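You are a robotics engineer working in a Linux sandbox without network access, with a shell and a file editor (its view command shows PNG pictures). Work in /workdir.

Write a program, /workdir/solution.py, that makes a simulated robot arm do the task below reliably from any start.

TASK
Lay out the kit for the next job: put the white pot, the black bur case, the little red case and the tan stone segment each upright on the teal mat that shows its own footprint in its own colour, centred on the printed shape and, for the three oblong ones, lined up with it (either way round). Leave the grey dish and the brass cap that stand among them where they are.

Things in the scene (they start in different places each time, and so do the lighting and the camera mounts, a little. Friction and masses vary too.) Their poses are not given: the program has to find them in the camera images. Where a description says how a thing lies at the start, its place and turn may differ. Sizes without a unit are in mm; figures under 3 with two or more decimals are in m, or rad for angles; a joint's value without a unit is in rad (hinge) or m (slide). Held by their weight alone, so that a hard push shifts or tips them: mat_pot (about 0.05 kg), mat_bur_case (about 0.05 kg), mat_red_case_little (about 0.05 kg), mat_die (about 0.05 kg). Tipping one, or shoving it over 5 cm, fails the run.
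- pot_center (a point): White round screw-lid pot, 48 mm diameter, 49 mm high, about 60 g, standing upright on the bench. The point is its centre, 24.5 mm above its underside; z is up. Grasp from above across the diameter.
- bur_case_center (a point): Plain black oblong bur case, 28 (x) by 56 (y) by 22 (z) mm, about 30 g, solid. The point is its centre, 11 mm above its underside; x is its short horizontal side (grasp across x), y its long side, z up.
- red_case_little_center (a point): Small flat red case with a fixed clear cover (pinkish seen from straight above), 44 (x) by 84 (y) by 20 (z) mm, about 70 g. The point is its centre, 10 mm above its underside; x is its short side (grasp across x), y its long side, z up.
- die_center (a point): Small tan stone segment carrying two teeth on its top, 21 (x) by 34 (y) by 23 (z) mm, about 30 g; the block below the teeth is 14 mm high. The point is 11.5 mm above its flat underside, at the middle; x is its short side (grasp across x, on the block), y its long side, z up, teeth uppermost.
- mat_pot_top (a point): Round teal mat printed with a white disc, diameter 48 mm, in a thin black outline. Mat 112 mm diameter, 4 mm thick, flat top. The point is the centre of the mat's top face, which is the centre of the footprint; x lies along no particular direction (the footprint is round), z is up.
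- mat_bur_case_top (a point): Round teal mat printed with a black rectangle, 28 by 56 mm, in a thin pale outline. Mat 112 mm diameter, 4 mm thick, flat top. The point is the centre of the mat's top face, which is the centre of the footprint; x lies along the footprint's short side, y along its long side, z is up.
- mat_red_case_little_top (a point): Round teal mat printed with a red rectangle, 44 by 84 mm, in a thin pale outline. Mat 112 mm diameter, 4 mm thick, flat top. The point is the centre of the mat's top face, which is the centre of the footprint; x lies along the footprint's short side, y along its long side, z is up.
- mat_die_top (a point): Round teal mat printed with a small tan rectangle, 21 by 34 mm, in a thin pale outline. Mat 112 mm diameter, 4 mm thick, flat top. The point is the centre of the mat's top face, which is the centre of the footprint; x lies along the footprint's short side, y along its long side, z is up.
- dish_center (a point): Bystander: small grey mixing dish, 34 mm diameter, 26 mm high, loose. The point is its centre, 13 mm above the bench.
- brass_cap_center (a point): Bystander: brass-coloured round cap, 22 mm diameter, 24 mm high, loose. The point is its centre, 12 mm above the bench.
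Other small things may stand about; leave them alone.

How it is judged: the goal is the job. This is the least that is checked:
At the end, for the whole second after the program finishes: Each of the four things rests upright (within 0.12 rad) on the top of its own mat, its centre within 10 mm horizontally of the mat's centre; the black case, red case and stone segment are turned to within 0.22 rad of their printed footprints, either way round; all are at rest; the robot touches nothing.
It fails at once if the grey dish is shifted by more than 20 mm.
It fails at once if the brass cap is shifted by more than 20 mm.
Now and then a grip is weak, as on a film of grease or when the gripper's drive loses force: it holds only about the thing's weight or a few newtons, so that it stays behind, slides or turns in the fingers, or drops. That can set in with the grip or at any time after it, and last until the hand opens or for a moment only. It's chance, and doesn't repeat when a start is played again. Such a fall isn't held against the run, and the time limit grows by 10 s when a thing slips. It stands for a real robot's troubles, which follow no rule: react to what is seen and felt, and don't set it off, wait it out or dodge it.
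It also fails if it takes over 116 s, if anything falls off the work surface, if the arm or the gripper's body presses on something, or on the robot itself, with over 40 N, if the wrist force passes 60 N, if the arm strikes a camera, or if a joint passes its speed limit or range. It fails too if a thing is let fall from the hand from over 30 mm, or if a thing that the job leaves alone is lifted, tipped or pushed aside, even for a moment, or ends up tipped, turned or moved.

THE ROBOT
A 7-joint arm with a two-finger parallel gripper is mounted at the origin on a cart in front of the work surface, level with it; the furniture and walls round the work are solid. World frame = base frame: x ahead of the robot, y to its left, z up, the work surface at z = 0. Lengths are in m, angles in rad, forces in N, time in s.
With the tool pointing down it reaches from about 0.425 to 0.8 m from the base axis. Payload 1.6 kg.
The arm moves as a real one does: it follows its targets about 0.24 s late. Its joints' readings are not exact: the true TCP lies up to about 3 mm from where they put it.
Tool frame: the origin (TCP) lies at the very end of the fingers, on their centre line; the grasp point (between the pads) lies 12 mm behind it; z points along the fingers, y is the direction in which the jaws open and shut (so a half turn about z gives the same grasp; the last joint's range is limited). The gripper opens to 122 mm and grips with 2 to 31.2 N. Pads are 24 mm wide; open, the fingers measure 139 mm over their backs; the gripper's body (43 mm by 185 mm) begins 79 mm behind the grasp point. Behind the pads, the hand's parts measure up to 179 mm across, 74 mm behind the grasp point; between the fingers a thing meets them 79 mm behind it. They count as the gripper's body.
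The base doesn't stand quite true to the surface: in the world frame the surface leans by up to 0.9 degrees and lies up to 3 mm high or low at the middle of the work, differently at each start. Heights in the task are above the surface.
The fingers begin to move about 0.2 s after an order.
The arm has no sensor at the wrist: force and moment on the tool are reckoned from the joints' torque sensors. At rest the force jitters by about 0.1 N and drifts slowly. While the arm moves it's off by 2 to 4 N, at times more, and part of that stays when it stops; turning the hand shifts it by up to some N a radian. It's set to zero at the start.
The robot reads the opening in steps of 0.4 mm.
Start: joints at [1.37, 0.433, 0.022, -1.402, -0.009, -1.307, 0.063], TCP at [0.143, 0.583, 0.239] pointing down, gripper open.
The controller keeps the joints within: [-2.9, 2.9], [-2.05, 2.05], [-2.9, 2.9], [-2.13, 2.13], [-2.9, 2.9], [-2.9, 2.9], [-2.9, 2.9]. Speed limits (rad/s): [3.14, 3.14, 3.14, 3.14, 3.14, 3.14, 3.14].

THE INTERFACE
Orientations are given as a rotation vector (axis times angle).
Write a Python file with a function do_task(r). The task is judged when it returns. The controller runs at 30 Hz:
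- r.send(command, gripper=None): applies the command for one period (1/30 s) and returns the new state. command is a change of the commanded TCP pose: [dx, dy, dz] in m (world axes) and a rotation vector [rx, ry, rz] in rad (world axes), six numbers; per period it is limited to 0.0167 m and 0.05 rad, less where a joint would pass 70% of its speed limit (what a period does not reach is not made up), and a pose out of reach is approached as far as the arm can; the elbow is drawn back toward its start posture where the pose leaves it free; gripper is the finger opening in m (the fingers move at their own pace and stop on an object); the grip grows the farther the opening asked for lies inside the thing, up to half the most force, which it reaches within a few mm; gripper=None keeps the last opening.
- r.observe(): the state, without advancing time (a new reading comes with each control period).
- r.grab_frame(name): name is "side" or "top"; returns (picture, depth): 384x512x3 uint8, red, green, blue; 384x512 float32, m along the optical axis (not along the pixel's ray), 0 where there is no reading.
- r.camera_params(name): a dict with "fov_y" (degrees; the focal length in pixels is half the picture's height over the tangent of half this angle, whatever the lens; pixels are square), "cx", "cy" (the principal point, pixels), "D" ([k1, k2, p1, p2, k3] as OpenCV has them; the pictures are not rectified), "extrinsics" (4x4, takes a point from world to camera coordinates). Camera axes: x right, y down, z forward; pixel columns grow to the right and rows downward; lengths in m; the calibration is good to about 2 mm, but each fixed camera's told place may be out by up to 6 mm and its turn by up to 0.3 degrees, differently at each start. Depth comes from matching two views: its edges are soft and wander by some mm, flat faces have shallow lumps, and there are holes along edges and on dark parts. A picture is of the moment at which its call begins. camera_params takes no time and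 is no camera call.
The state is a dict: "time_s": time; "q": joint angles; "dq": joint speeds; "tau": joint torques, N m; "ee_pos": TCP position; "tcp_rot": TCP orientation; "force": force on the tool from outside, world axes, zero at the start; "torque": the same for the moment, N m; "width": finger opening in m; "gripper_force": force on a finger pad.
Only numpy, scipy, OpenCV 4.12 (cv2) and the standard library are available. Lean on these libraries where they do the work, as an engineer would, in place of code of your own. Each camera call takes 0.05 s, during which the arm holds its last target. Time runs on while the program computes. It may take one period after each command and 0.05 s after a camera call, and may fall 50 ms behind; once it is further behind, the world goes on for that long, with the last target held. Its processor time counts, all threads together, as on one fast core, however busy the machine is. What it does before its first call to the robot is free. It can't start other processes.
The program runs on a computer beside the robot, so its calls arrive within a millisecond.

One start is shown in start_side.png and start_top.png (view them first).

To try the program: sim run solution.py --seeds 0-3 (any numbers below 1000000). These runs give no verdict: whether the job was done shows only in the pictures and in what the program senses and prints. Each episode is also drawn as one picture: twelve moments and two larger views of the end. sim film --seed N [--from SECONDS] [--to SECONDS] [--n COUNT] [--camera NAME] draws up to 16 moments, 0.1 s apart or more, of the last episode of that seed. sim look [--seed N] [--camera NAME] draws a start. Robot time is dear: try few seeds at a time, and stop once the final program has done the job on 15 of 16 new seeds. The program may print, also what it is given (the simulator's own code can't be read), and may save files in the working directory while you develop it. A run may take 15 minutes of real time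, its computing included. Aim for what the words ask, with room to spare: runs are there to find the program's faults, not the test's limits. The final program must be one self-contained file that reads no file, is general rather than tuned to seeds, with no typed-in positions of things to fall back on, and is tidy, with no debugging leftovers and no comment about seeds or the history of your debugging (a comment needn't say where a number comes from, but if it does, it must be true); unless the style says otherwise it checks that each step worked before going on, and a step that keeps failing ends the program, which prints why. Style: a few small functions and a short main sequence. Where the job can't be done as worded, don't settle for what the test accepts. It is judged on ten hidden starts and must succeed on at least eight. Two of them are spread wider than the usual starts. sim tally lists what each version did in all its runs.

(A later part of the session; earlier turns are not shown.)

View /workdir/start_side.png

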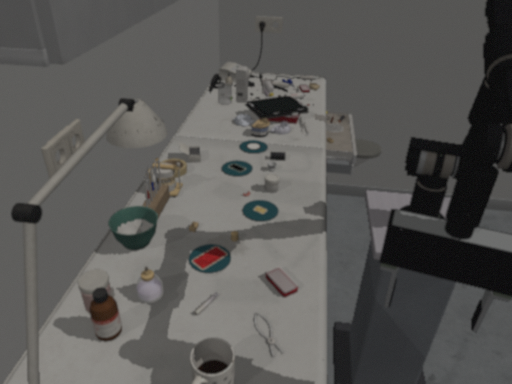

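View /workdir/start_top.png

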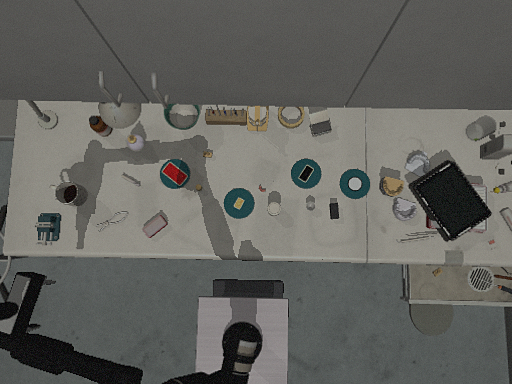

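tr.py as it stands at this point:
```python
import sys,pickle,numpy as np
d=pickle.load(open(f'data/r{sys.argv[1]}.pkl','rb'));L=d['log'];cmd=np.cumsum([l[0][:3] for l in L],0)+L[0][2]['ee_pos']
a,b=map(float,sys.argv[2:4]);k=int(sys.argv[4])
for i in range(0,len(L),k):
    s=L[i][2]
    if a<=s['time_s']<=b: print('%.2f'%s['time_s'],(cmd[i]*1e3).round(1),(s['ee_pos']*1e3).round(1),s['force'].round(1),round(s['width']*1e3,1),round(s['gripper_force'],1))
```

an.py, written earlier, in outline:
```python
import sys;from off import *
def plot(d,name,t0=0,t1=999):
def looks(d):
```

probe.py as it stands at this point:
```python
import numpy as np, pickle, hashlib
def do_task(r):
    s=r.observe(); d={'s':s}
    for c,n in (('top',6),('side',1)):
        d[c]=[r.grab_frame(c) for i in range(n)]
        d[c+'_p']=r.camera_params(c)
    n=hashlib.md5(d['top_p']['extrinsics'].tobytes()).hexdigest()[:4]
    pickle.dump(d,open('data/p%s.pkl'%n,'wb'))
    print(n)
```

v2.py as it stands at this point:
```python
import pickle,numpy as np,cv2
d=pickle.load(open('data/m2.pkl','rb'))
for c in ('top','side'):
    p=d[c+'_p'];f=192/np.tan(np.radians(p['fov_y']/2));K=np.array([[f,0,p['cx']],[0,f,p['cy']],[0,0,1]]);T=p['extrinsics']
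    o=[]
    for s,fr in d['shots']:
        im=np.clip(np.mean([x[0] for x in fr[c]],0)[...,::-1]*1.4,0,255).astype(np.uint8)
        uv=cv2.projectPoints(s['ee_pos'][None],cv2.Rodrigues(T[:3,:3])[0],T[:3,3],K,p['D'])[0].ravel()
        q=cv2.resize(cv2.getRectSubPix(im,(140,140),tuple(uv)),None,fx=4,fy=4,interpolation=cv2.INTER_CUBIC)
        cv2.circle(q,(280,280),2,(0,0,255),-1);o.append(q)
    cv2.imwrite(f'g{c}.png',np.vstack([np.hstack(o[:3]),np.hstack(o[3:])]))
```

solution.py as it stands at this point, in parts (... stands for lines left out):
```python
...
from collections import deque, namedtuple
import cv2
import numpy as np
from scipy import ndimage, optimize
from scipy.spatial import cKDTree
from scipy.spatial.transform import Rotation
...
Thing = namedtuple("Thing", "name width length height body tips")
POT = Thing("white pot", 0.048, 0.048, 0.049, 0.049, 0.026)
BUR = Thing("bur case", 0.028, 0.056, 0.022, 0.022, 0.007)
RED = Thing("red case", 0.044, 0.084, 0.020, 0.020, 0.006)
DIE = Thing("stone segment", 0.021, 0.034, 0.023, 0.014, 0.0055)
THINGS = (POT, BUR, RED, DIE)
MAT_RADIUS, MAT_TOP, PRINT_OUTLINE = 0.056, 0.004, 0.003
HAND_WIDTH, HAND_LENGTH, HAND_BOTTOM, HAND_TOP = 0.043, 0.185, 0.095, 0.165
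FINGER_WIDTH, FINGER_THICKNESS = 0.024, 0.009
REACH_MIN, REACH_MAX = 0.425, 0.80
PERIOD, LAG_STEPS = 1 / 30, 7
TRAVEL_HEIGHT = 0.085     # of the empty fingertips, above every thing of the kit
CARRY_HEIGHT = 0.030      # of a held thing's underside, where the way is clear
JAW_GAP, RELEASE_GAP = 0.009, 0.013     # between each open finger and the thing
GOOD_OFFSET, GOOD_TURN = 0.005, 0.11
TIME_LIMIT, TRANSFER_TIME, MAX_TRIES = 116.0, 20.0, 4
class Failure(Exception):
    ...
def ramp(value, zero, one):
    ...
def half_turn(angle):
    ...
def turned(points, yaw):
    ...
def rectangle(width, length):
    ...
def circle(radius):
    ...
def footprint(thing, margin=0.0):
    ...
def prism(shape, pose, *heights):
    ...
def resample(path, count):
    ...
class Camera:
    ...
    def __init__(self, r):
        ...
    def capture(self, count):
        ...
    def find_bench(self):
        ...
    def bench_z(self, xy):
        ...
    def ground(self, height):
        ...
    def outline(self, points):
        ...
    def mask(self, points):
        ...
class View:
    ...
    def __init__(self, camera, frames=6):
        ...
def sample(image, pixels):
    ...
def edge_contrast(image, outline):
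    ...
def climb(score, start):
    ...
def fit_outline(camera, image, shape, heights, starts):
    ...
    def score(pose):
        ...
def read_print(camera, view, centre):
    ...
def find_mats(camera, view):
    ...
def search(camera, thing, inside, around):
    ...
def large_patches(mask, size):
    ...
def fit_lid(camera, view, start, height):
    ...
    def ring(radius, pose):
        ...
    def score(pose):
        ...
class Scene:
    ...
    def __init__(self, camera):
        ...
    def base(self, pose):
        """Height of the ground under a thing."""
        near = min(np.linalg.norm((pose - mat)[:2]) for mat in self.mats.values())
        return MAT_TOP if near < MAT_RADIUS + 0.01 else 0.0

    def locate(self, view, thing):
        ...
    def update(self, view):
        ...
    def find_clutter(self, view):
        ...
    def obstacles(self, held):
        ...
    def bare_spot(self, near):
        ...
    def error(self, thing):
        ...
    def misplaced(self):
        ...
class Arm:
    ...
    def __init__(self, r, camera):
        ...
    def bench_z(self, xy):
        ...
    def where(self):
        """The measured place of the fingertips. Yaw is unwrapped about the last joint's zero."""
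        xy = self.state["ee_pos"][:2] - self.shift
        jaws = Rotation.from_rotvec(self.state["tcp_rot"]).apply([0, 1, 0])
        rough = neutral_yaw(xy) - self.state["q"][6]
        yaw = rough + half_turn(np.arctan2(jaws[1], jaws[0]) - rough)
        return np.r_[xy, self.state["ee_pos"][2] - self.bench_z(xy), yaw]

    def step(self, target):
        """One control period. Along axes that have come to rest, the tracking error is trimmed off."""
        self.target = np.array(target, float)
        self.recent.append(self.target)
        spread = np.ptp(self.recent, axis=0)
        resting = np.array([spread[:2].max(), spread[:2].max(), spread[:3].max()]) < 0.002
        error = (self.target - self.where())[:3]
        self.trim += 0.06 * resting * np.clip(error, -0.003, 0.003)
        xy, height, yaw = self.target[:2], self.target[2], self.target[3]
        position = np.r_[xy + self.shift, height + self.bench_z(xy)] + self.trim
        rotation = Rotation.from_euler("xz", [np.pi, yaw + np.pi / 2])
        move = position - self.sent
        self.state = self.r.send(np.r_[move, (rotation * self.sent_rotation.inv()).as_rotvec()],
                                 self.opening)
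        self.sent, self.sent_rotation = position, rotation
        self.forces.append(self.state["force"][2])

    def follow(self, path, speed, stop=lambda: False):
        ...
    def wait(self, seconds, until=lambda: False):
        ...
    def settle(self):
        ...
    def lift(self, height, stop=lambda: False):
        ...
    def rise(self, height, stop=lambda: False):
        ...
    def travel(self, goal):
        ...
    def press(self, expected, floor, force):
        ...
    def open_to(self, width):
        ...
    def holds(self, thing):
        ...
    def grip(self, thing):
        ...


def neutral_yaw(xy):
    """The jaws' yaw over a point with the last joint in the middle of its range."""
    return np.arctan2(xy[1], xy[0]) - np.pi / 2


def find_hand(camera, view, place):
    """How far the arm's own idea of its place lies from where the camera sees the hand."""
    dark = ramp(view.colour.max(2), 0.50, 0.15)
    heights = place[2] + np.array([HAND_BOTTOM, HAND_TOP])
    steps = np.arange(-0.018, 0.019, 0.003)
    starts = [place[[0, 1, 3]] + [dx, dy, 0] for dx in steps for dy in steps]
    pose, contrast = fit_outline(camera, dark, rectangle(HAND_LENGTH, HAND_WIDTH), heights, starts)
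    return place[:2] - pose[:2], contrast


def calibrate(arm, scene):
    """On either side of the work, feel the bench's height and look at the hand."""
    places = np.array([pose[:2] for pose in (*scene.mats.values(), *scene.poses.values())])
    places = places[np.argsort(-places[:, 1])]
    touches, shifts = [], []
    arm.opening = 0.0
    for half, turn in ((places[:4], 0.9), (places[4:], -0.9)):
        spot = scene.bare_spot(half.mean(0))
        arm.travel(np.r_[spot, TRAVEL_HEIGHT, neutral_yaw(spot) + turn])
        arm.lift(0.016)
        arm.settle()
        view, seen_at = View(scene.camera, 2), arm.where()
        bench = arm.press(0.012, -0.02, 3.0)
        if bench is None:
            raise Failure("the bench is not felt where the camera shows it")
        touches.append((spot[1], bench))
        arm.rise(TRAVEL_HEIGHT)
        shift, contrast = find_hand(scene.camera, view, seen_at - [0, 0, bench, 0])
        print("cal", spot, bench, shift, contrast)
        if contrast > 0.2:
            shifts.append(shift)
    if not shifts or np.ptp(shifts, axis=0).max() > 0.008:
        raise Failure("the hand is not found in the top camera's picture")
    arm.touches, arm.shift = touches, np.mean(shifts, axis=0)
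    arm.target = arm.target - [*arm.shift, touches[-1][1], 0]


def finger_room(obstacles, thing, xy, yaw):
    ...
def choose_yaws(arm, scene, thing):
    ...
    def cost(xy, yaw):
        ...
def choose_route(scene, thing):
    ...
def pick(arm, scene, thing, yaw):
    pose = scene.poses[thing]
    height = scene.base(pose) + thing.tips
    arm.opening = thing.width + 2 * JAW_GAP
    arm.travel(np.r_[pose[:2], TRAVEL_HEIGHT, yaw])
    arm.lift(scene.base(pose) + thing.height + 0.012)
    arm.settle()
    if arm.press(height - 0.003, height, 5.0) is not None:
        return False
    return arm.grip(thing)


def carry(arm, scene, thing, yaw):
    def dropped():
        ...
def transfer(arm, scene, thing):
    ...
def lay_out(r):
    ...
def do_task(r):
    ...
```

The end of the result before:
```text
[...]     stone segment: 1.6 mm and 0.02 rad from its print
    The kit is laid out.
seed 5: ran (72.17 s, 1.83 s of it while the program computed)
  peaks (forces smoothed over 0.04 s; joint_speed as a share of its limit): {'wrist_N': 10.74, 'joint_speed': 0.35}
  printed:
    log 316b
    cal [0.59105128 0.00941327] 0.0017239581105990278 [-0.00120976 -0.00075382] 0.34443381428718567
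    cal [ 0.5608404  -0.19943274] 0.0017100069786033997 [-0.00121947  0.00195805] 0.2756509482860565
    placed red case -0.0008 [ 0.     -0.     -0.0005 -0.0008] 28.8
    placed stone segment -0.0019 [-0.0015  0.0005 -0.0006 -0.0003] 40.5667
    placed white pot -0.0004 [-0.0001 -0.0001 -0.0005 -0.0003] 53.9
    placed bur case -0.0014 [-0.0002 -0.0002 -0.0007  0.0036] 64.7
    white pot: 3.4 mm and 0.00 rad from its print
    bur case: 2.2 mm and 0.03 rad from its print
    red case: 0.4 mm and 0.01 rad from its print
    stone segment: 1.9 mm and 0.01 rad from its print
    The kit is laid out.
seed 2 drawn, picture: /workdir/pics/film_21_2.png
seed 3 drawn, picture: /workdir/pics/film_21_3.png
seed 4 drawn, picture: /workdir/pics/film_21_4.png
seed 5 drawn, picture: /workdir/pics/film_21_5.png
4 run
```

```bash
cd /workdir; python3 tr.py 1142 19.5 22.5 4;echo; python3 tr.py 1142 26.8 30.2 3
cat > hand.py <<'E'
import sys;from an import *
from scipy.spatial.transform import Rotation as R
rows=[]
for n,b in (('4146',-.004),('508c',-.0042),('1142',.0127),('316b',.0017)):
    d=pickle.load(open(f'data/r{n}.pkl','rb'));g=looks(d);fk=Fake(g[0],d['p']);cam=S.Camera(fk);print(n);o=[]
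    for k,fr in g.items():
        if len(fr)>2: continue
        s=d['log'][k-1][2];fk.it=itertools.cycle(fr);v=S.View(cam,len(fr));j=R.from_rotvec(s['tcp_rot']).apply([0,1,0]);p=s['ee_pos']
        pl=np.r_[p[:2],p[2]-cam.bench_z(p)-b,np.arctan2(j[1],j[0])];sh,c=S.find_hand(cam,v,pl)
        print('  ',p.round(3),'q7 %.1f'%s['q'][6],(sh*1e3).round(1),round(c,2),'tilt',R.from_rotvec(s['tcp_rot']).apply([0,0,1])[:2].round(3))
        o.append(crop(cam,v,[cam.outline(S.prism(S.rectangle(.185,.043),np.r_[pl[:2]-sh,pl[3]],pl[2]+.095,pl[2]+.165))],38,4))
    rows.append(np.hstack(o[:6]))
cv2.imwrite('all.png',np.vstack(rows))
E
python3 hand.py
```

View /workdir/all.png

```text
19.62 [ 517.5 -349.3   30.4] [ 522.3 -347.8   37.9] [1.8 5.5 2.1] 46.0 0.0
19.76 [ 517.9 -349.6   30.7] [ 521.7 -347.6   37.2] [1.4 5.1 2. ] 46.0 0.0
19.89 [ 518.4 -349.9   31. ] [ 523.  -348.5   37.9] [1.  5.5 2.8] 46.0 0.0
20.02 [ 518.5 -349.9   29.7] [ 523.9 -349.1   38.6] [1.5 5.  0.9] 46.0 0.0
20.16 [ 518.4 -349.9   26.7] [ 524.4 -349.4   38.3] [1.4 5.2 1.7] 46.0 0.0
20.29 [ 518.3 -349.8   21.8] [ 524.6 -349.5   36.4] [1.7 4.2 1.8] 46.0 0.0
20.43 [ 518.  -349.6   16.5] [ 525.5 -350.1   33.4] [2.7 4.9 2. ] 46.0 0.0
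20.56 [ 517.5 -349.3   11.3] [ 526.8 -350.9   29.6] [2.2 4.  2.4] 46.0 0.0
20.69 [ 516.8 -348.9    7.8] [ 525.6 -350.1   24.1] [1.5 5.2 2.6] 46.0 0.0
20.82 [ 516.5 -348.7    5.4] [ 524.3 -349.3   19.3] [1.5 3.7 3.5] 46.0 0.0
20.96 [ 516.5 -348.7    3.9] [ 523.5 -348.8   15.9] [0.5 4.7 2.6] 46.0 0.0
21.09 [ 516.6 -348.7    3.9] [ 523.1 -348.5   13.7] [-0.4  5.   3.1] 46.0 0.0
21.23 [ 516.8 -348.9    3.7] [ 523.  -348.5   12.7] [0.2 4.2 3. ] 46.0 0.0
21.41 [ 517.  -349.     3.5] [ 522.7 -348.3   11.9] [0.6 4.7 2.5] 46.0 0.0
21.54 [ 517.3 -349.2    3.5] [ 522.5 -348.2   11.5] [0.3 5.  2.5] 43.7 0.0
21.68 [ 517.6 -349.4    3.7] [ 522.3 -348.2   11.1] [0.9 5.5 3.2] 28.0 15.6
21.81 [ 518.  -349.6    3.8] [ 522.3 -348.2   11.1] [0.6 5.6 4.6] 28.0 15.6
21.94 [ 518.3 -349.7    5. ] [ 522.9 -348.5   11.1] [0.9 4.7 2.8] 28.0 15.6
22.07 [ 518.5 -349.9    7.7] [ 523.7 -348.7   11.8] [1.4 5.  2. ] 28.0 15.6
22.21 [ 518.5 -349.9   11.6] [ 524.  -349.    12.8] [1.7 4.9 1.8] 28.0 15.6
22.34 [ 518.5 -349.9   17.6] [ 523.7 -348.9   13.8] [1.8 5.6 1.5] 28.0 15.6
22.48 [ 518.6 -350.    26.6] [ 523.  -348.4   16.8] [0.7 4.6 0.7] 28.0 15.6

26.88 [ 381.2 -161.5   17.4] [ 387.1 -161.    33.2] [0.5 2.5 1.8] 28.0 11.2
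26.98 [ 381.  -161.5   15.1] [ 387.6 -161.1   29.8] [0.5 0.9 2. ] 28.0 11.2
27.07 [ 380.8 -161.4   13.4] [ 387.9 -161.2   26.9] [0.8 2.2 3.2] 28.0 11.2
27.18 [ 380.5 -161.4   12.2] [ 388.  -161.3   24.6] [2.  1.9 3. ] 28.0 11.2
27.27 [ 380.2 -161.3   11.1] [ 388.1 -161.4   22.8] [1.7 1.2 3.1] 28.0 11.2
27.38 [ 379.9 -161.2   10. ] [ 388.  -161.4   21.4] [1.9 2.  3.2] 28.0 11.2
27.48 [ 379.6 -161.1    8.9] [ 387.9 -161.4   20.2] [1.5 1.4 2.2] 28.0 11.2
27.57 [ 379.3 -161.     7.8] [ 387.8 -161.4   19.1] [1.6 1.  2.4] 28.0 11.2
27.68 [ 379.1 -160.9    6.7] [ 387.7 -161.4   18. ] [1.5 1.2 2.5] 28.0 11.2
27.77 [ 378.9 -160.8    5.6] [ 386.8 -161.1   16.7] [1.1 0.9 1.2] 28.0 11.2
27.88 [ 378.9 -160.8    4.9] [ 386.1 -160.8   15.4] [1.4 0.9 1.9] 28.0 11.2
27.98 [ 378.9 -160.8    4.9] [ 386.  -160.9   14.6] [0.7 1.  3.4] 28.0 11.2
28.07 [ 379.  -160.8    4.8] [ 386.  -160.9   14. ] [0.7 0.7 2.9] 28.0 11.2
28.18 [ 379.1 -160.8    4.7] [ 385.9 -160.9   13.6] [0.9 0.7 2.5] 28.0 11.2
28.27 [ 379.1 -160.8    4.7] [ 385.9 -160.9   13.3] [1.3 0.4 2.2] 28.0 11.2
28.43 [ 379.2 -160.8    4.7] [ 385.9 -160.9   13.1] [ 1.3 -0.1  2.9] 28.0 11.2
28.52 [ 379.3 -160.8    4.8] [ 385.9 -160.9   13. ] [ 1.4 -0.2  2.9] 28.0 11.2
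28.62 [ 379.4 -160.9    4.9] [ 385.3 -160.5   12.8] [0.5 0.3 1.8] 40.2 0.0
28.73 [ 379.6 -160.9    5. ] [ 385.  -160.3   12.8] [0.9 0.6 2. ] 52.1 0.0
28.82 [ 379.9 -161.     6.8] [ 385.  -160.3   12.8] [0.9 0.3 2. ] 53.6 0.0
28.93 [ 380.1 -161.2    8.8] [ 384.5 -159.9   12.8] [0.8 0.6 2. ] 54.0 0.0
29.02 [ 380.5 -161.4   11.6] [ 383.4 -159.7   12.9] [1.5 2.1 1.8] 54.0 0.0
29.12 [ 381.  -161.6   15.4] [ 382.3 -159.5   13.4] [1.9 3.2 0.9] 54.0 0.0
29.23 [ 381.6 -161.8   20.6] [ 383.9 -160.3   16.7] [1.1 1.4 0.5] 54.0 0.0
29.32 [ 381.9 -161.9   27.7] [ 385.4 -160.8   21.5] [1.6 0.8 0.6] 54.0 0.0
29.43 [ 382.  -161.8   37.4] [ 386.6 -161.2   27.5] [0.8 1.5 0.6] 54.0 0.0
29.52 [ 381.9 -161.8   50.6] [ 387.4 -161.3   35.1] [-0.1  0.6  0.9] 54.0 0.0
29.62 [ 381.7 -161.7   65.4] [ 387.8 -161.4   45. ] [ 1.5  1.4 -0.3] 54.0 0.0
29.73 [ 381.4 -161.6   75.9] [ 388.1 -161.4   57.4] [1.3 1.2 0.2] 54.0 0.0
29.82 [ 381.1 -161.5   82.1] [ 388.2 -161.4   69.8] [1.7 1.2 0.8] 54.0 0.0
29.93 [ 381.2 -160.9   83.3] [ 388.  -161.4   79.9] [0.6 0.4 0.9] 54.0 0.0
30.02 [ 386.8 -153.3   83.2] [ 387.8 -161.3   86.3] [1.5 1.5 1.3] 54.0 0.0
30.12 [ 397.9 -137.3   83. ] [ 388.4 -160.4   89.2] [0.4 1.3 1.3] 56.3 0.0
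4146
   [0.449 0.147 0.024] q7 -0.9 [-6.2 -3.8] 0.36 tilt [ 0.005 -0.004]
   [ 0.604 -0.099  0.021] q7 0.8 [-7.3 -0.6] 0.41 tilt [-0.006 -0.001]
   [ 0.671 -0.113  0.007] q7 -0.8 [-6.5 -1.2] 0.36 tilt [ 0.002 -0.005]
   [0.558 0.155 0.012] q7 0.7 [-8.5 -1.5] 0.41 tilt [-0.006 -0.005]
   [0.469 0.244 0.031] q7 0.1 [-6.7 -3.8] 0.37 tilt [-0.    -0.006]
   [0.546 0.358 0.035] q7 0.1 [-7.  -4.5] 0.34 tilt [ 0.001 -0.007]
   [ 0.542 -0.159  0.008] q7 0.2 [-7.1 -1.2] 0.44 tilt [-0.005 -0.004]
   [0.49  0.02  0.012] q7 0.8 [-8.  -2.3] 0.38 tilt [-0.007 -0.002]
   [ 0.493 -0.31   0.007] q7 1.3 [-7.6  2.7] 0.2 tilt [-0.004  0.004]
   [ 0.607 -0.369  0.01 ] q7 0.7 [-6.4  0.5] 0.35 tilt [-0.006 -0.   ]
508c
   [0.512 0.212 0.022] q7 -0.9 [0.1 5.7] 0.34 tilt [0.006 0.005]
   [ 0.543 -0.189  0.02 ] q7 0.8 [-1.5  4.8] 0.26 tilt [-0.004 -0.008]
   [ 0.654 -0.191  0.027] q7 0.1 [0.4 4.9] 0.45 tilt [ 0.005 -0.006]
   [0.676 0.193 0.032] q7 0.6 [-0.2  4.8] 0.27 tilt [ 0.005 -0.007]
   [0.528 0.31  0.007] q7 1.0 [-0.1  5. ] 0.33 tilt [ 0.004 -0.007]
   [ 0.535 -0.054  0.009] q7 0.1 [-0.3  4.3] 0.27 tilt [ 0.004 -0.007]
   [0.414 0.057 0.004] q7 -0.8 [0.9 5.7] 0.35 tilt [0.008 0.002]
   [ 0.43  -0.222  0.007] q7 -0.9 [-0.3  5.6] 0.28 tilt [ 0.006 -0.001]
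   [0.483 0.118 0.006] q7 -0.8 [0.3 5.4] 0.35 tilt [0.007 0.003]
   [ 0.495 -0.361  0.008] q7 -1.6 [-0.   6.2] 0.24 tilt [0.006 0.003]
1142
   [0.481 0.106 0.012] q7 -0.9 [ 3.6 -1.4] 0.4 tilt [0.012 0.009]
   [ 0.399 -0.279  0.008] q7 0.7 [ 3.9 -1.2] 0.26 tilt [-0.01  -0.013]
   [ 0.523 -0.349  0.013] q7 -0.6 [7.2 1.9] 0.34 tilt [ 0.015 -0.004]
   [ 0.386 -0.161  0.013] q7 -1.7 [6.2 2.4] 0.21 tilt [0.013 0.009]
   [ 0.457 -0.016  0.012] q7 -1.1 [4.9 0.3] 0.26 tilt [0.013 0.009]
   [0.518 0.33  0.014] q7 0.1 [ 3.9 -4.4] 0.36 tilt [0.017 0.   ]
   [0.545 0.057 0.009] q7 -0.1 [ 5.  -2.3] 0.39 tilt [ 0.015 -0.003]
   [0.642 0.14  0.012] q7 1.4 [-0.5 -1.3] 0.27 tilt [-0.002 -0.016]
   [ 0.601 -0.129  0.029] q7 0.4 [ 4.4 -1. ] 0.37 tilt [ 0.009 -0.012]
   [ 0.51  -0.234  0.034] q7 0.1 [ 6.  -0.8] 0.42 tilt [ 0.011 -0.013]
316b
   [0.591 0.009 0.014] q7 -0.9 [-1.1 -0.7] 0.34 tilt [-0.001 -0.006]
   [ 0.561 -0.199  0.012] q7 0.8 [-1.3  2. ] 0.28 tilt [-0.009  0.001]
   [ 0.442 -0.205  0.006] q7 -0.7 [ 0.1 -0. ] 0.32 tilt [-0.    -0.006]
   [ 0.466 -0.001  0.011] q7 -0.2 [-1.1 -1.1] 0.43 tilt [-0.003 -0.006]
   [ 0.674 -0.13   0.005] q7 1.0 [-1.  2.] 0.31 tilt [-0.006  0.001]
   [ 0.664 -0.251  0.006] q7 -0.2 [0.3 1.2] 0.35 tilt [-0.005 -0.005]
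   [ 0.45  -0.282  0.024] q7 -0.5 [-0.5  0.3] 0.4 tilt [-0.003 -0.005]
   [0.56  0.122 0.033] q7 0.3 [-1.5 -0.6] 0.31 tilt [-0.004 -0.006]
   [0.616 0.269 0.012] q7 -0.2 [-0.9 -0.6] 0.29 tilt [ 0.001 -0.006]
   [0.471 0.26  0.015] q7 1.0 [-1.9 -1.6] 0.33 tilt [-0.007 -0.004]
```

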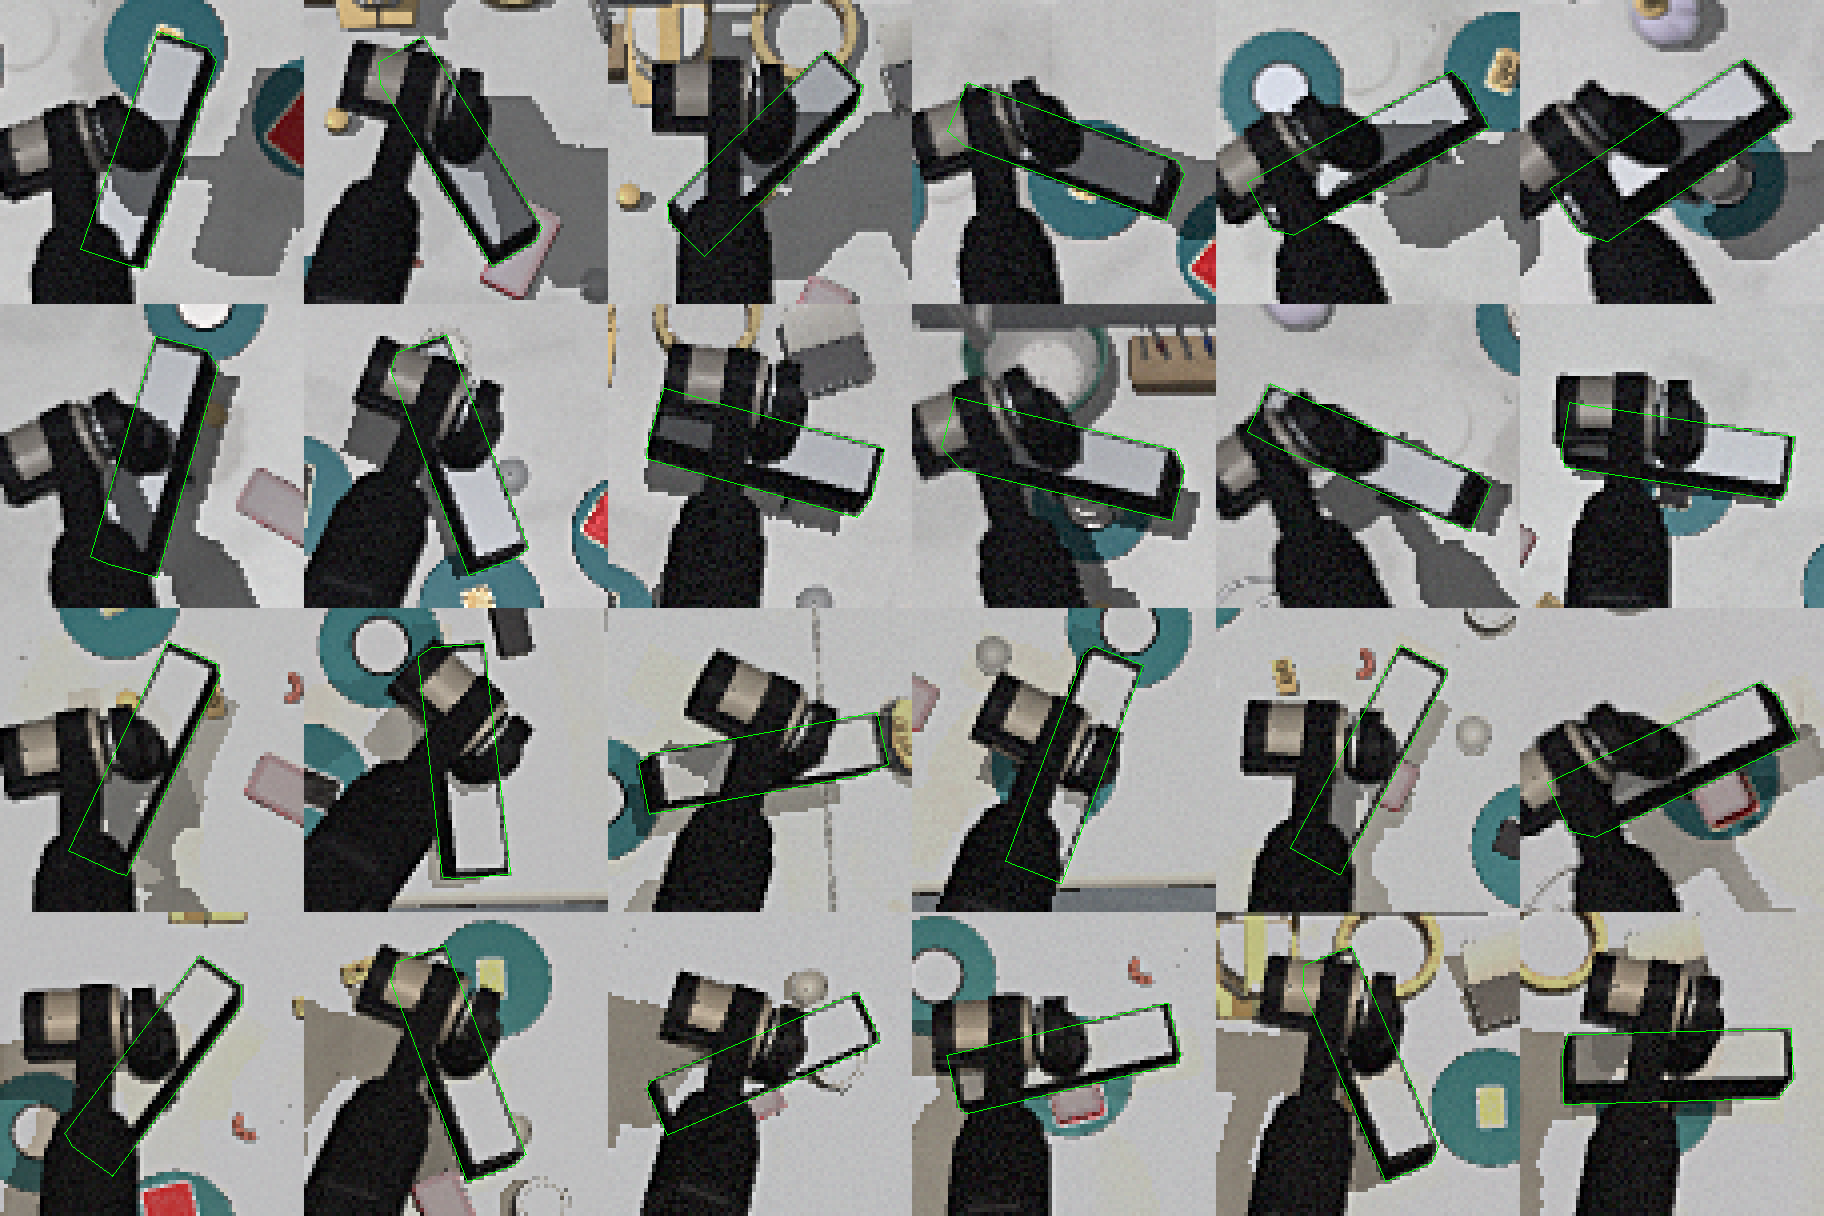

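```bash
cd /workdir; python3 - <<'E'
s=open('solution.py').read()
def rep(a,b):
    global s
    assert s.count(a)==1,a
    s=s.replace(a,b)
rep('''        xy, height, yaw = self.target[:2]''','''        if spread[[0, 1, 3]].max() < 0.002:
            astray = Rotation.from_rotvec(self.state["tcp_rot"]) * self.sent_rotation.inv()
            self.sent_rotation = astray ** 0.04 * self.sent_rotation
        xy, height, yaw = self.target[:2]''')
rep('''        move = position - self.sent
        self.state = self.r.send(np.r_[move, (rotation * self.sent_rotation.inv()).as_rotvec()],
                                 self.opening)
''','''        turn = (rotation * self.sent_rotation.inv()).as_rotvec()
        self.state = self.r.send(np.r_[position - self.sent, turn], self.opening)
''')
rep('''def find_hand(camera, view, place):
    """How far the arm's own idea of its place lies from where the camera sees the hand."""
''','''def find_hand(camera, view, place):
    """How far the arm's own idea of the hand's place lies from where the camera sees it."""
''')
rep("view, seen_at = View(scene.camera, 2), arm.where()","view, seen_at = View(scene.camera, 2), arm.where_hand()")
rep('''    def step(self, target):''','''    def where_hand(self):
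        """The same, but with x and y under the middle of the hand, which may lean a little."""
        lean = Rotation.from_rotvec(self.state["tcp_rot"]).apply([0, 0, -(HAND_BOTTOM + HAND_TOP) / 2])
        return self.where() + [lean[0], lean[1], 0, 0]

    def step(self, target):''')
rep("near < MAT_RADIUS + 0.01","near < MAT_RADIUS + 0.005")
rep('''    arm.opening = thing.width + 2 * JAW_GAP
''','''    room = finger_room(scene.obstacles(thing), thing, pose[:2], yaw)
    arm.opening = thing.width + 2 * (JAW_GAP if room > 0.004 else 0.6 * JAW_GAP)
''')
rep('''    if arm.press(height - 0.003, height, 5.0) is not None:
        return False
''','''    contact = arm.press(height - 0.003, height, 5.0)
    if contact is not None:
        if contact > height + 0.004:
            return False
        arm.lift(contact + 0.002)
''')
open('solution.py','w').write(s)
E
cat > inj1.txt <<'E'

_carry=carry; _n={}
def carry(arm,scene,thing,yaw):
    _n[thing]=_n.get(thing,0)+1
    if _n[thing]>1: return _carry(arm,scene,thing,yaw)
    m=scene.mats[thing].copy(); d=turned(np.array({POT:[.006,.006],BUR:[0,.009],RED:[.008,0],DIE:[0,.009]}[thing]),m[2])
    scene.mats[thing]=m+[*d,0]
    ok=_carry(arm,scene,thing,yaw); scene.mats[thing]=m; return ok
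E
cat > inj2.txt <<'E'

_carry=carry; _n={}
def carry(arm,scene,thing,yaw):
    _n[thing]=_n.get(thing,0)+1
    if _n[thing]>1 or thing not in (POT,DIE): return _carry(arm,scene,thing,yaw)
    a,b=scene.poses[thing][:2],scene.mats[thing][:2]; st=arm.step
    def step(t):
        if np.linalg.norm(t[:2]-b)<np.linalg.norm(t[:2]-a): arm.opening=thing.width+.008
        st(t)
    arm.step=step; ok=_carry(arm,scene,thing,yaw); del arm.step; return ok
E
cat solution.py inj1.txt wrap.txt > dev.py; sim run dev.py --seeds 6; cat solution.py inj2.txt wrap.txt > dev.py; sim run dev.py --seeds 11
```

```text
seed 6: ran (103.93 s, 1.93 s of it while the program computed)
  peaks (forces smoothed over 0.04 s; joint_speed as a share of its limit): {'wrist_N': 11.72, 'joint_speed': 0.44}
  printed:
    log ba38
    cal [0.52069039 0.2054075 ] 0.0022471069263011803 [-0.00253056  0.0003039 ] 0.23505952954292297
    cal [ 0.54667258 -0.11628784] 0.0012031675216004783 [-0.00307466  0.00337402] 0.22663193941116333
    placed stone segment -0.0006 [ 0.0005 -0.0002 -0.0005  0.0003] 27.0167
    placed white pot -0.0011 [ 0.0008 -0.     -0.0005  0.0002] 38.5167
    placed red case -0.001 [ 0.0003 -0.0003 -0.0005 -0.0003] 54.9167
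    placed bur case -0.0015 [ 0.0006 -0.0004 -0.0005  0.0002] 71.9833
    white pot: 8.6 mm and 0.00 rad from its print
    bur case: 7.5 mm and 0.01 rad from its print
    red case: 5.1 mm and 0.06 rad from its print
    stone segment: 8.3 mm and 0.03 rad from its print
    placed white pot 0.0009 [ 0.0009 -0.0001 -0.0005  0.0003] 90.2667
    placed stone segment -0.0004 [-0.0007  0.0001 -0.0006 -0.0002] 100.9667
    Stopped: no time is left to move the red case.
seed 6 drawn, picture: /workdir/pics/film_22_6.png
1 run
seed 11: stopped at 107.76 s: the program stopped with an error, or used up its computing time (107.76 s, 3.56 s of it while the program computed)
  peaks (forces smoothed over 0.04 s; joint_speed as a share of its limit): {'wrist_N': 8.17, 'joint_speed': 0.31}
  printed:
    Traceback (most recent call last):
      File "/workdir/dev.py", line 679, in do_task
        finally: pickle.dump(dict(log=w.log,frames=w.frames,p=p),open('data/r%s.pkl'%n,'wb'))
                 ~~~~~~~~~~~^^^^^^^^^^^^^^^^^^^^^^^^^^^^^^^^^^^^^^^^^^^^^^^^^^^^^^^^^^^^^^^^^
    OSError: [Errno 27] File too large
    log 7cbf
    cal [0.5898567  0.13527698] -0.0005147353935037056 [6.38923187e-03 3.98572395e-05] 0.3426406979560852
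    cal [ 0.49593536 -0.2964116 ] -0.0011580458548548747 [0.00697273 0.00258804] 0.26494359970092773
    The stone segment was missed or slipped; looking for it again.
    white pot: 276.9 mm and 0.00 rad from its print
    bur case: 493.3 mm and 1.48 rad from its print
    red case: 264.3 mm and 0.06 rad from its print
    stone segment: 241.8 mm and 1.13 rad from its print
    placed red case 0.0018 [-0.0003 -0.0009 -0.0009 -0.0011] 40.975
    The white pot was missed or slipped; looking for it again.
    white pot: 149.2 mm and 0.00 rad from its print
    bur case: 493.3 mm and 1.47 rad from its print
    red case: 3.3 mm and 0.02 rad from its print
    stone segment: 241.8 mm and 1.13 rad from its print
    The bur case was missed or slipped; looking for it again.
    white pot: 149.3 mm and 0.00 rad from its print
    bur case: 495.0 mm and 1.50 rad from its print
    red case: 3.1 mm and 0.01 rad from its print
    stone segment: 241.8 mm and 1.13 rad from its print
    placed bur case 0.0008 [-0.0006 -0.0001 -0.0006  0.0029] 80.3083
    placed white pot -0.0002 [-0.0001  0.0001 -0.0005 -0.    ] 91.0417
    placed stone segment -0.0004 [-0.001  -0.0007 -0.0005  0.0006] 103.7417
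    white pot: 1.7 mm and 0.00 rad from its print
    bur case: 1.0 mm and 0.01 rad from its print
    red case: 3.2 mm and 0.02 rad from its print
    stone segment: 0.7 mm and 0.02 rad from its print
    The kit is laid out.
seed 11 drawn, picture: /workdir/pics/film_23_11.png
1 run
```

```bash
cd /workdir; sim film --seed 11 --from 56 --to 66 --n 16; sim tally
```

```text
picture: /workdir/pics/part_0_11.png
version 1, probe.py: 2 runs, on seeds 0-1; peak wrist force 0 N, highest fall 0 mm, largest shift of a thing to be left alone 0 mm
version 2, probe2.py: 1 runs, on seeds 2; peak wrist force 1 N, highest fall 0 mm, largest shift of a thing to be left alone 0 mm
version 3, probe.py: 13 runs, on seeds 3-15; peak wrist force 2 N, highest fall 0 mm, largest shift of a thing to be left alone 0 mm
version 4, dev.py: 1 runs, on seeds 1; peak wrist force 10 N, highest fall 0 mm, largest shift of a thing to be left alone 0 mm
version 5, dev.py: 4 runs, on seeds 2-5; peak wrist force 11 N, highest fall 0 mm, largest shift of a thing to be left alone 0 mm
version 6, dev.py: 1 runs, on seeds 6; peak wrist force 12 N, highest fall 0 mm, largest shift of a thing to be left alone 0 mm
version 7, dev.py: 1 runs, on seeds 11; peak wrist force 8 N, highest fall 19 mm, largest shift of a thing to be left alone 0 mm
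The program as it stands hasn't run.
```

View /workdir/pics/part_0_11.png

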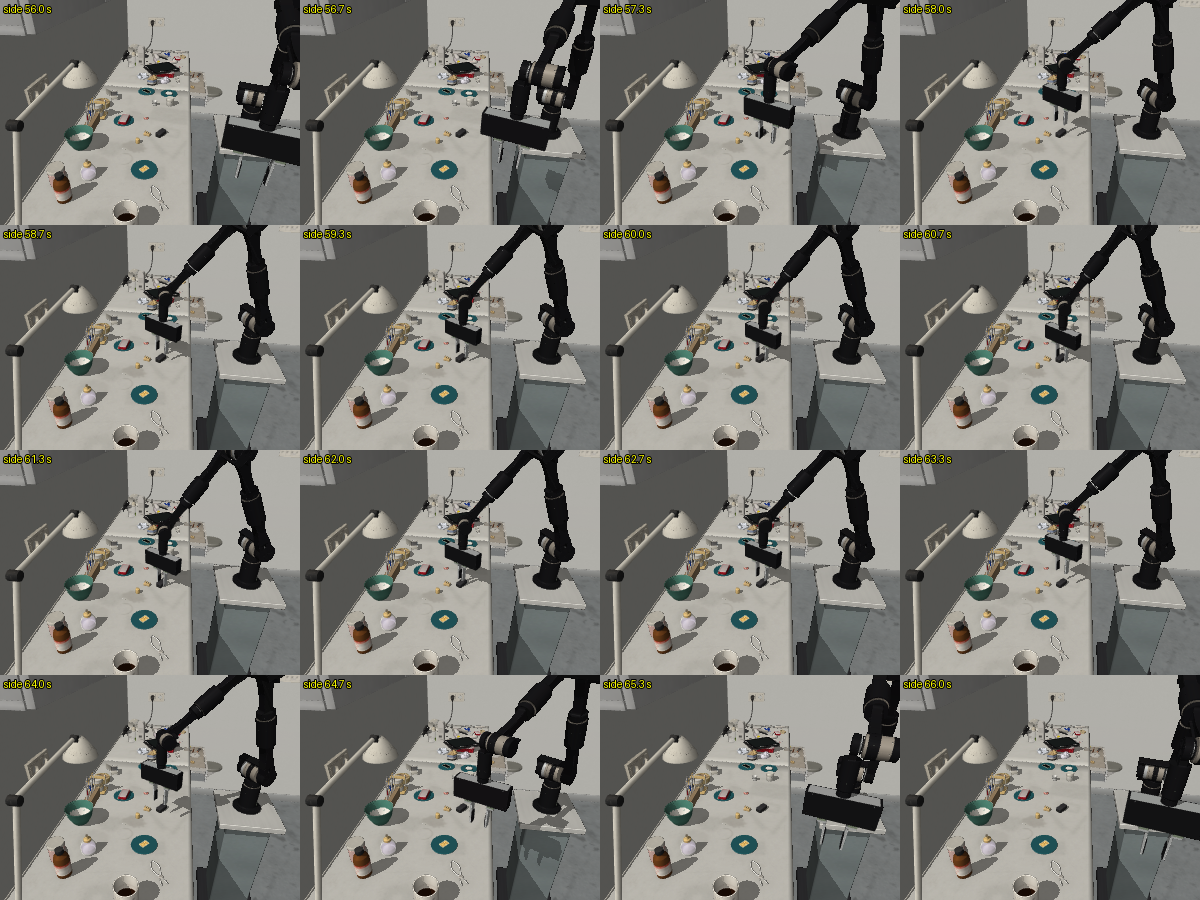

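```bash
cd /workdir; for s in $(seq 16 45); do p=$(sim look --seed $s --camera top | awk '{print $2}'); cp $p data/look$s.png; done
python3 - <<'E'
import cv2,numpy as np,pickle
o=[]
for s in range(16,46):
    q=cv2.imread(f'data/look{s}.png')[85:285,70:430].copy();cv2.putText(q,str(s),(5,15),0,.6,(0,0,255),2);o.append(q)
cv2.imwrite('all.png',np.vstack([np.hstack(o[i:i+5]) for i in range(0,30,5)]))
d=pickle.load(open('data/p0.pkl','rb'));c='side'
D=np.array([f[1] for f in d[c]]);dp=D.sum(0)/np.maximum((D>0).sum(0),1);p=d[c+'_p'];f=192/np.tan(np.radians(p['fov_y']/2));T=np.linalg.inv(p['extrinsics'])
for u,v in ((160,128),(150,138),(135,138),(115,135),(140,110),(20,30),(60,50)):
    print(u,v,(T@np.r_[(u-p['cx'])/f*dp[v,u],(v-p['cy'])/f*dp[v,u],dp[v,u],1]).round(3))
E
```

View /workdir/all.png

```text
160 128 [ 0.898 -0.424  0.075  1.   ]
150 138 [0.659 0.371 0.411 1.   ]
135 138 [0.682 0.388 0.418 1.   ]
115 135 [0.718 0.393 0.425 1.   ]
140 110 [ 0.9   -0.24   0.221  1.   ]
20 30 [0.677 0.661 0.666 1.   ]
60 50 [0.646 0.649 0.644 1.   ]
```

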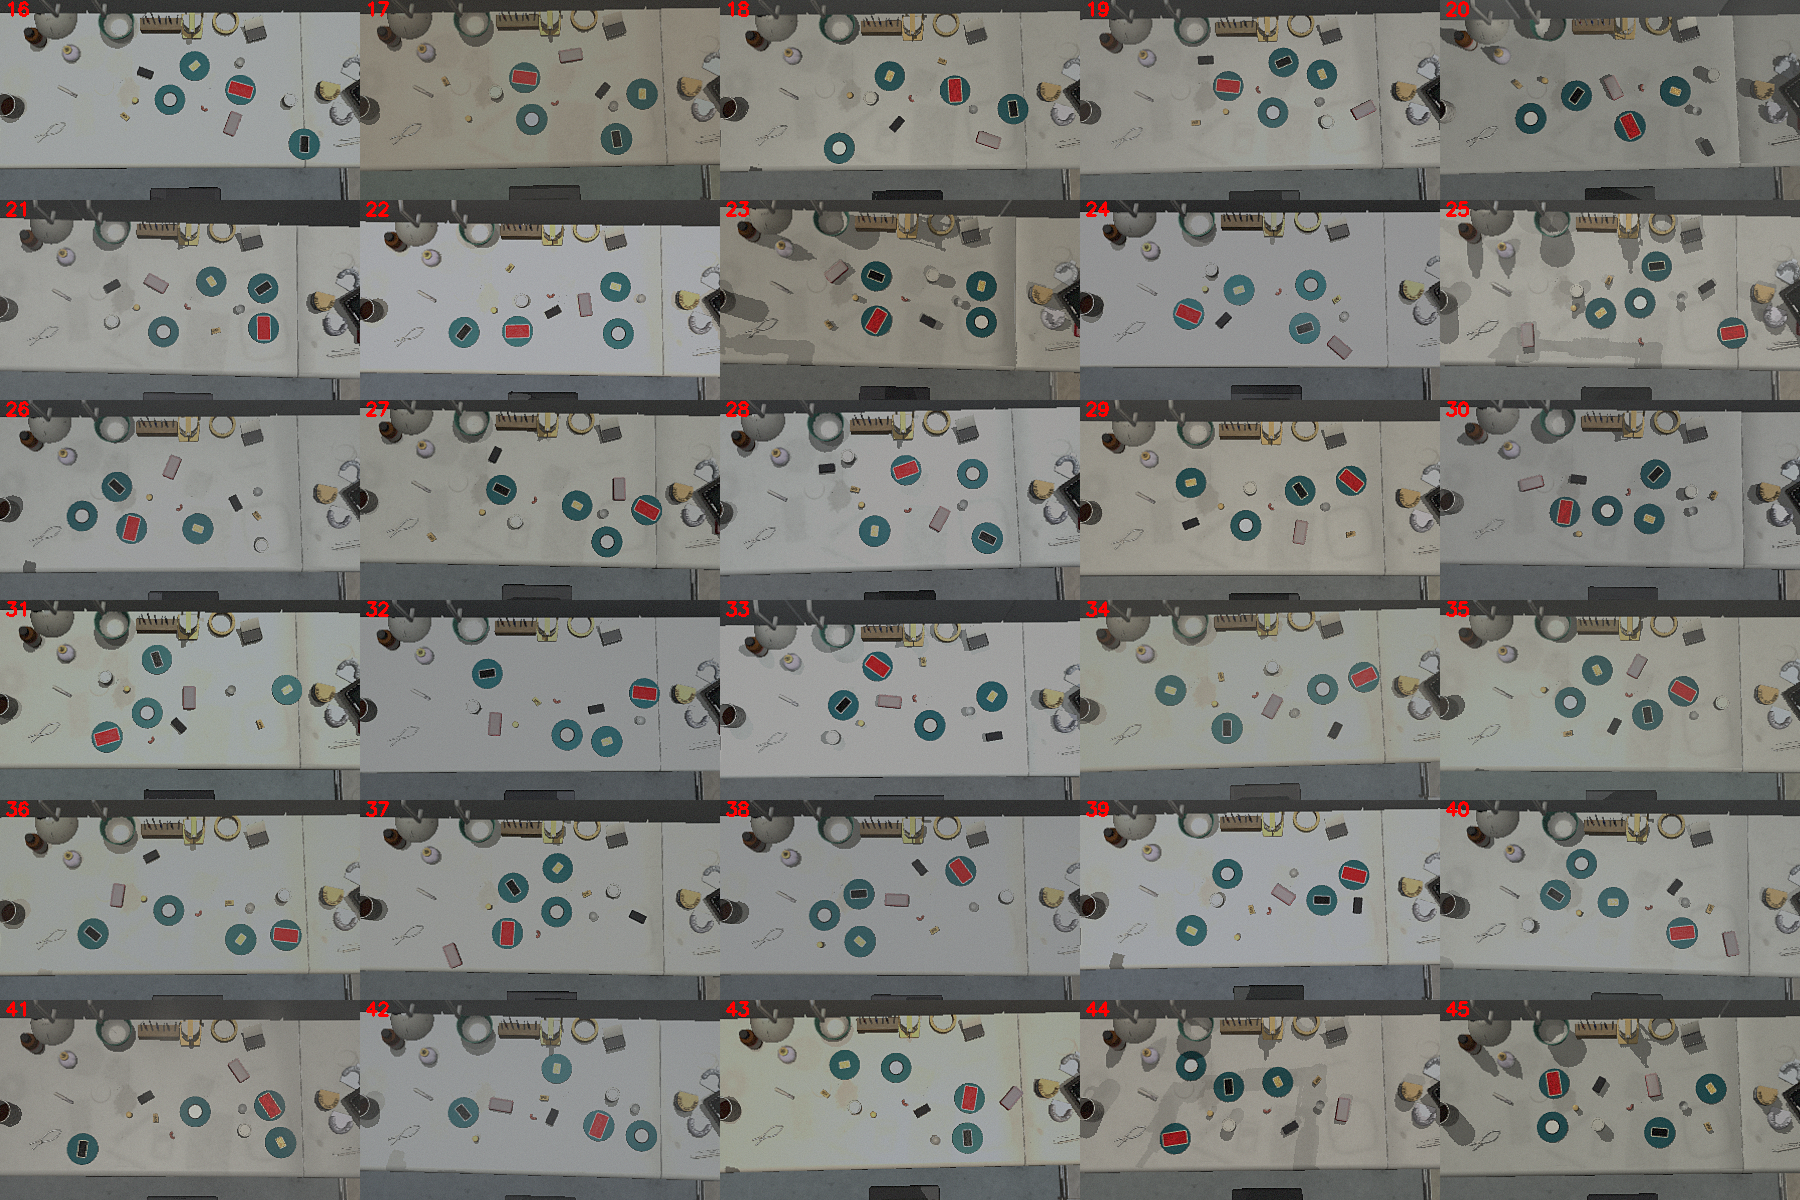

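```bash
cd /workdir; for s in 20 23 25 34 42-44; do sim run probe.py --seeds $s | grep -v -e peaks -e printed -e ' run$'| paste - -; done
cat > lamp.py <<'E'
from an import *
from scipy import ndimage as ni
def cloud(fr,p):
    D=np.array([f[1] for f in fr],float);dp=D.sum(0)/np.maximum((D>0).sum(0),1);f=192/np.tan(np.radians(p['fov_y']/2));T=np.linalg.inv(p['extrinsics'])
    u,v=np.meshgrid(np.arange(512),np.arange(384));P=np.dstack([(u-p['cx'])/f*dp,(v-p['cy'])/f*dp,dp])
    ok=(dp>0)&(ni.maximum_filter(dp,3)-ni.minimum_filter(dp,3)<.04)
    return (P@T[:3,:3].T+T[:3,3])[ok]
ims=[np.full((700,800,3),255,np.uint8) for _ in range(2)]
def draw(W,col):
    for im,(a,b) in zip(ims,((0,2),(1,2))):
        for w in W: cv2.circle(im,(int(w[a]*1000),700-int(w[b]*1000)),1,col,-1)
for n in ('p0','p1'):
    d=pickle.load(open(f'data/{n}.pkl','rb'))
    for c,col in (('top',(255,0,0)),('side',(0,0,255))):
        W=cloud(d[c],d[c+'_p']);W=W[(W[:,0]>.55)&(W[:,1]>.2)&(W[:,1]<.6)&(W[:,2]>.2)&(W[:,0]<.8)];draw(W,col)
        L=W[(W[:,2]<.55)&(W[:,1]<.45)&(W[:,0]<.76)];print(n,c,L.min(0),L.max(0))
d=pickle.load(open('data/m2.pkl','rb'));s,fr=d['shots'][1];print(s['ee_pos'])
for c,col in (('top',(0,150,0)),('side',(0,0,0))):
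    W=cloud(fr[c],d[c+'_p']);W=W[(W[:,0]>.2)&(W[:,0]<.63)&(abs(W[:,1])<.2)&(W[:,2]>.1)];draw(W+[0,.1,0],col)
for im in ims:
    for k in range(0,800,50): cv2.line(im,(k,0),(k,700),(200,)*3);cv2.line(im,(0,700-k),(800,700-k),(200,)*3);cv2.putText(im,str(k),(k,695),0,.35,0);cv2.putText(im,str(k),(0,700-k),0,.35,0)
cv2.imwrite('all.png',np.hstack(ims))
E
python3 lamp.py
```

View /workdir/all.png

```text
seed 20: ran (1.65 s)	    cd19
seed 23: ran (1.65 s)	    a323
seed 25: ran (1.65 s)	    5b9d
seed 34: ran (1.65 s)	    6fe5
seed 42: ran (1.65 s)	    af4e
seed 43: ran (1.65 s)	    ec20
seed 44: ran (1.65 s)	    a2d6
p0 top [0.6527 0.3023 0.3881] [0.7025 0.398  0.4697]
p0 side [0.6516 0.3368 0.3835] [0.7547 0.45   0.4652]
p1 top [0.6555 0.2902 0.3933] [0.7057 0.3878 0.4826]
p1 side [0.6471 0.3457 0.3774] [0.7494 0.4498 0.4686]
[0.552  0.0007 0.1192]
```

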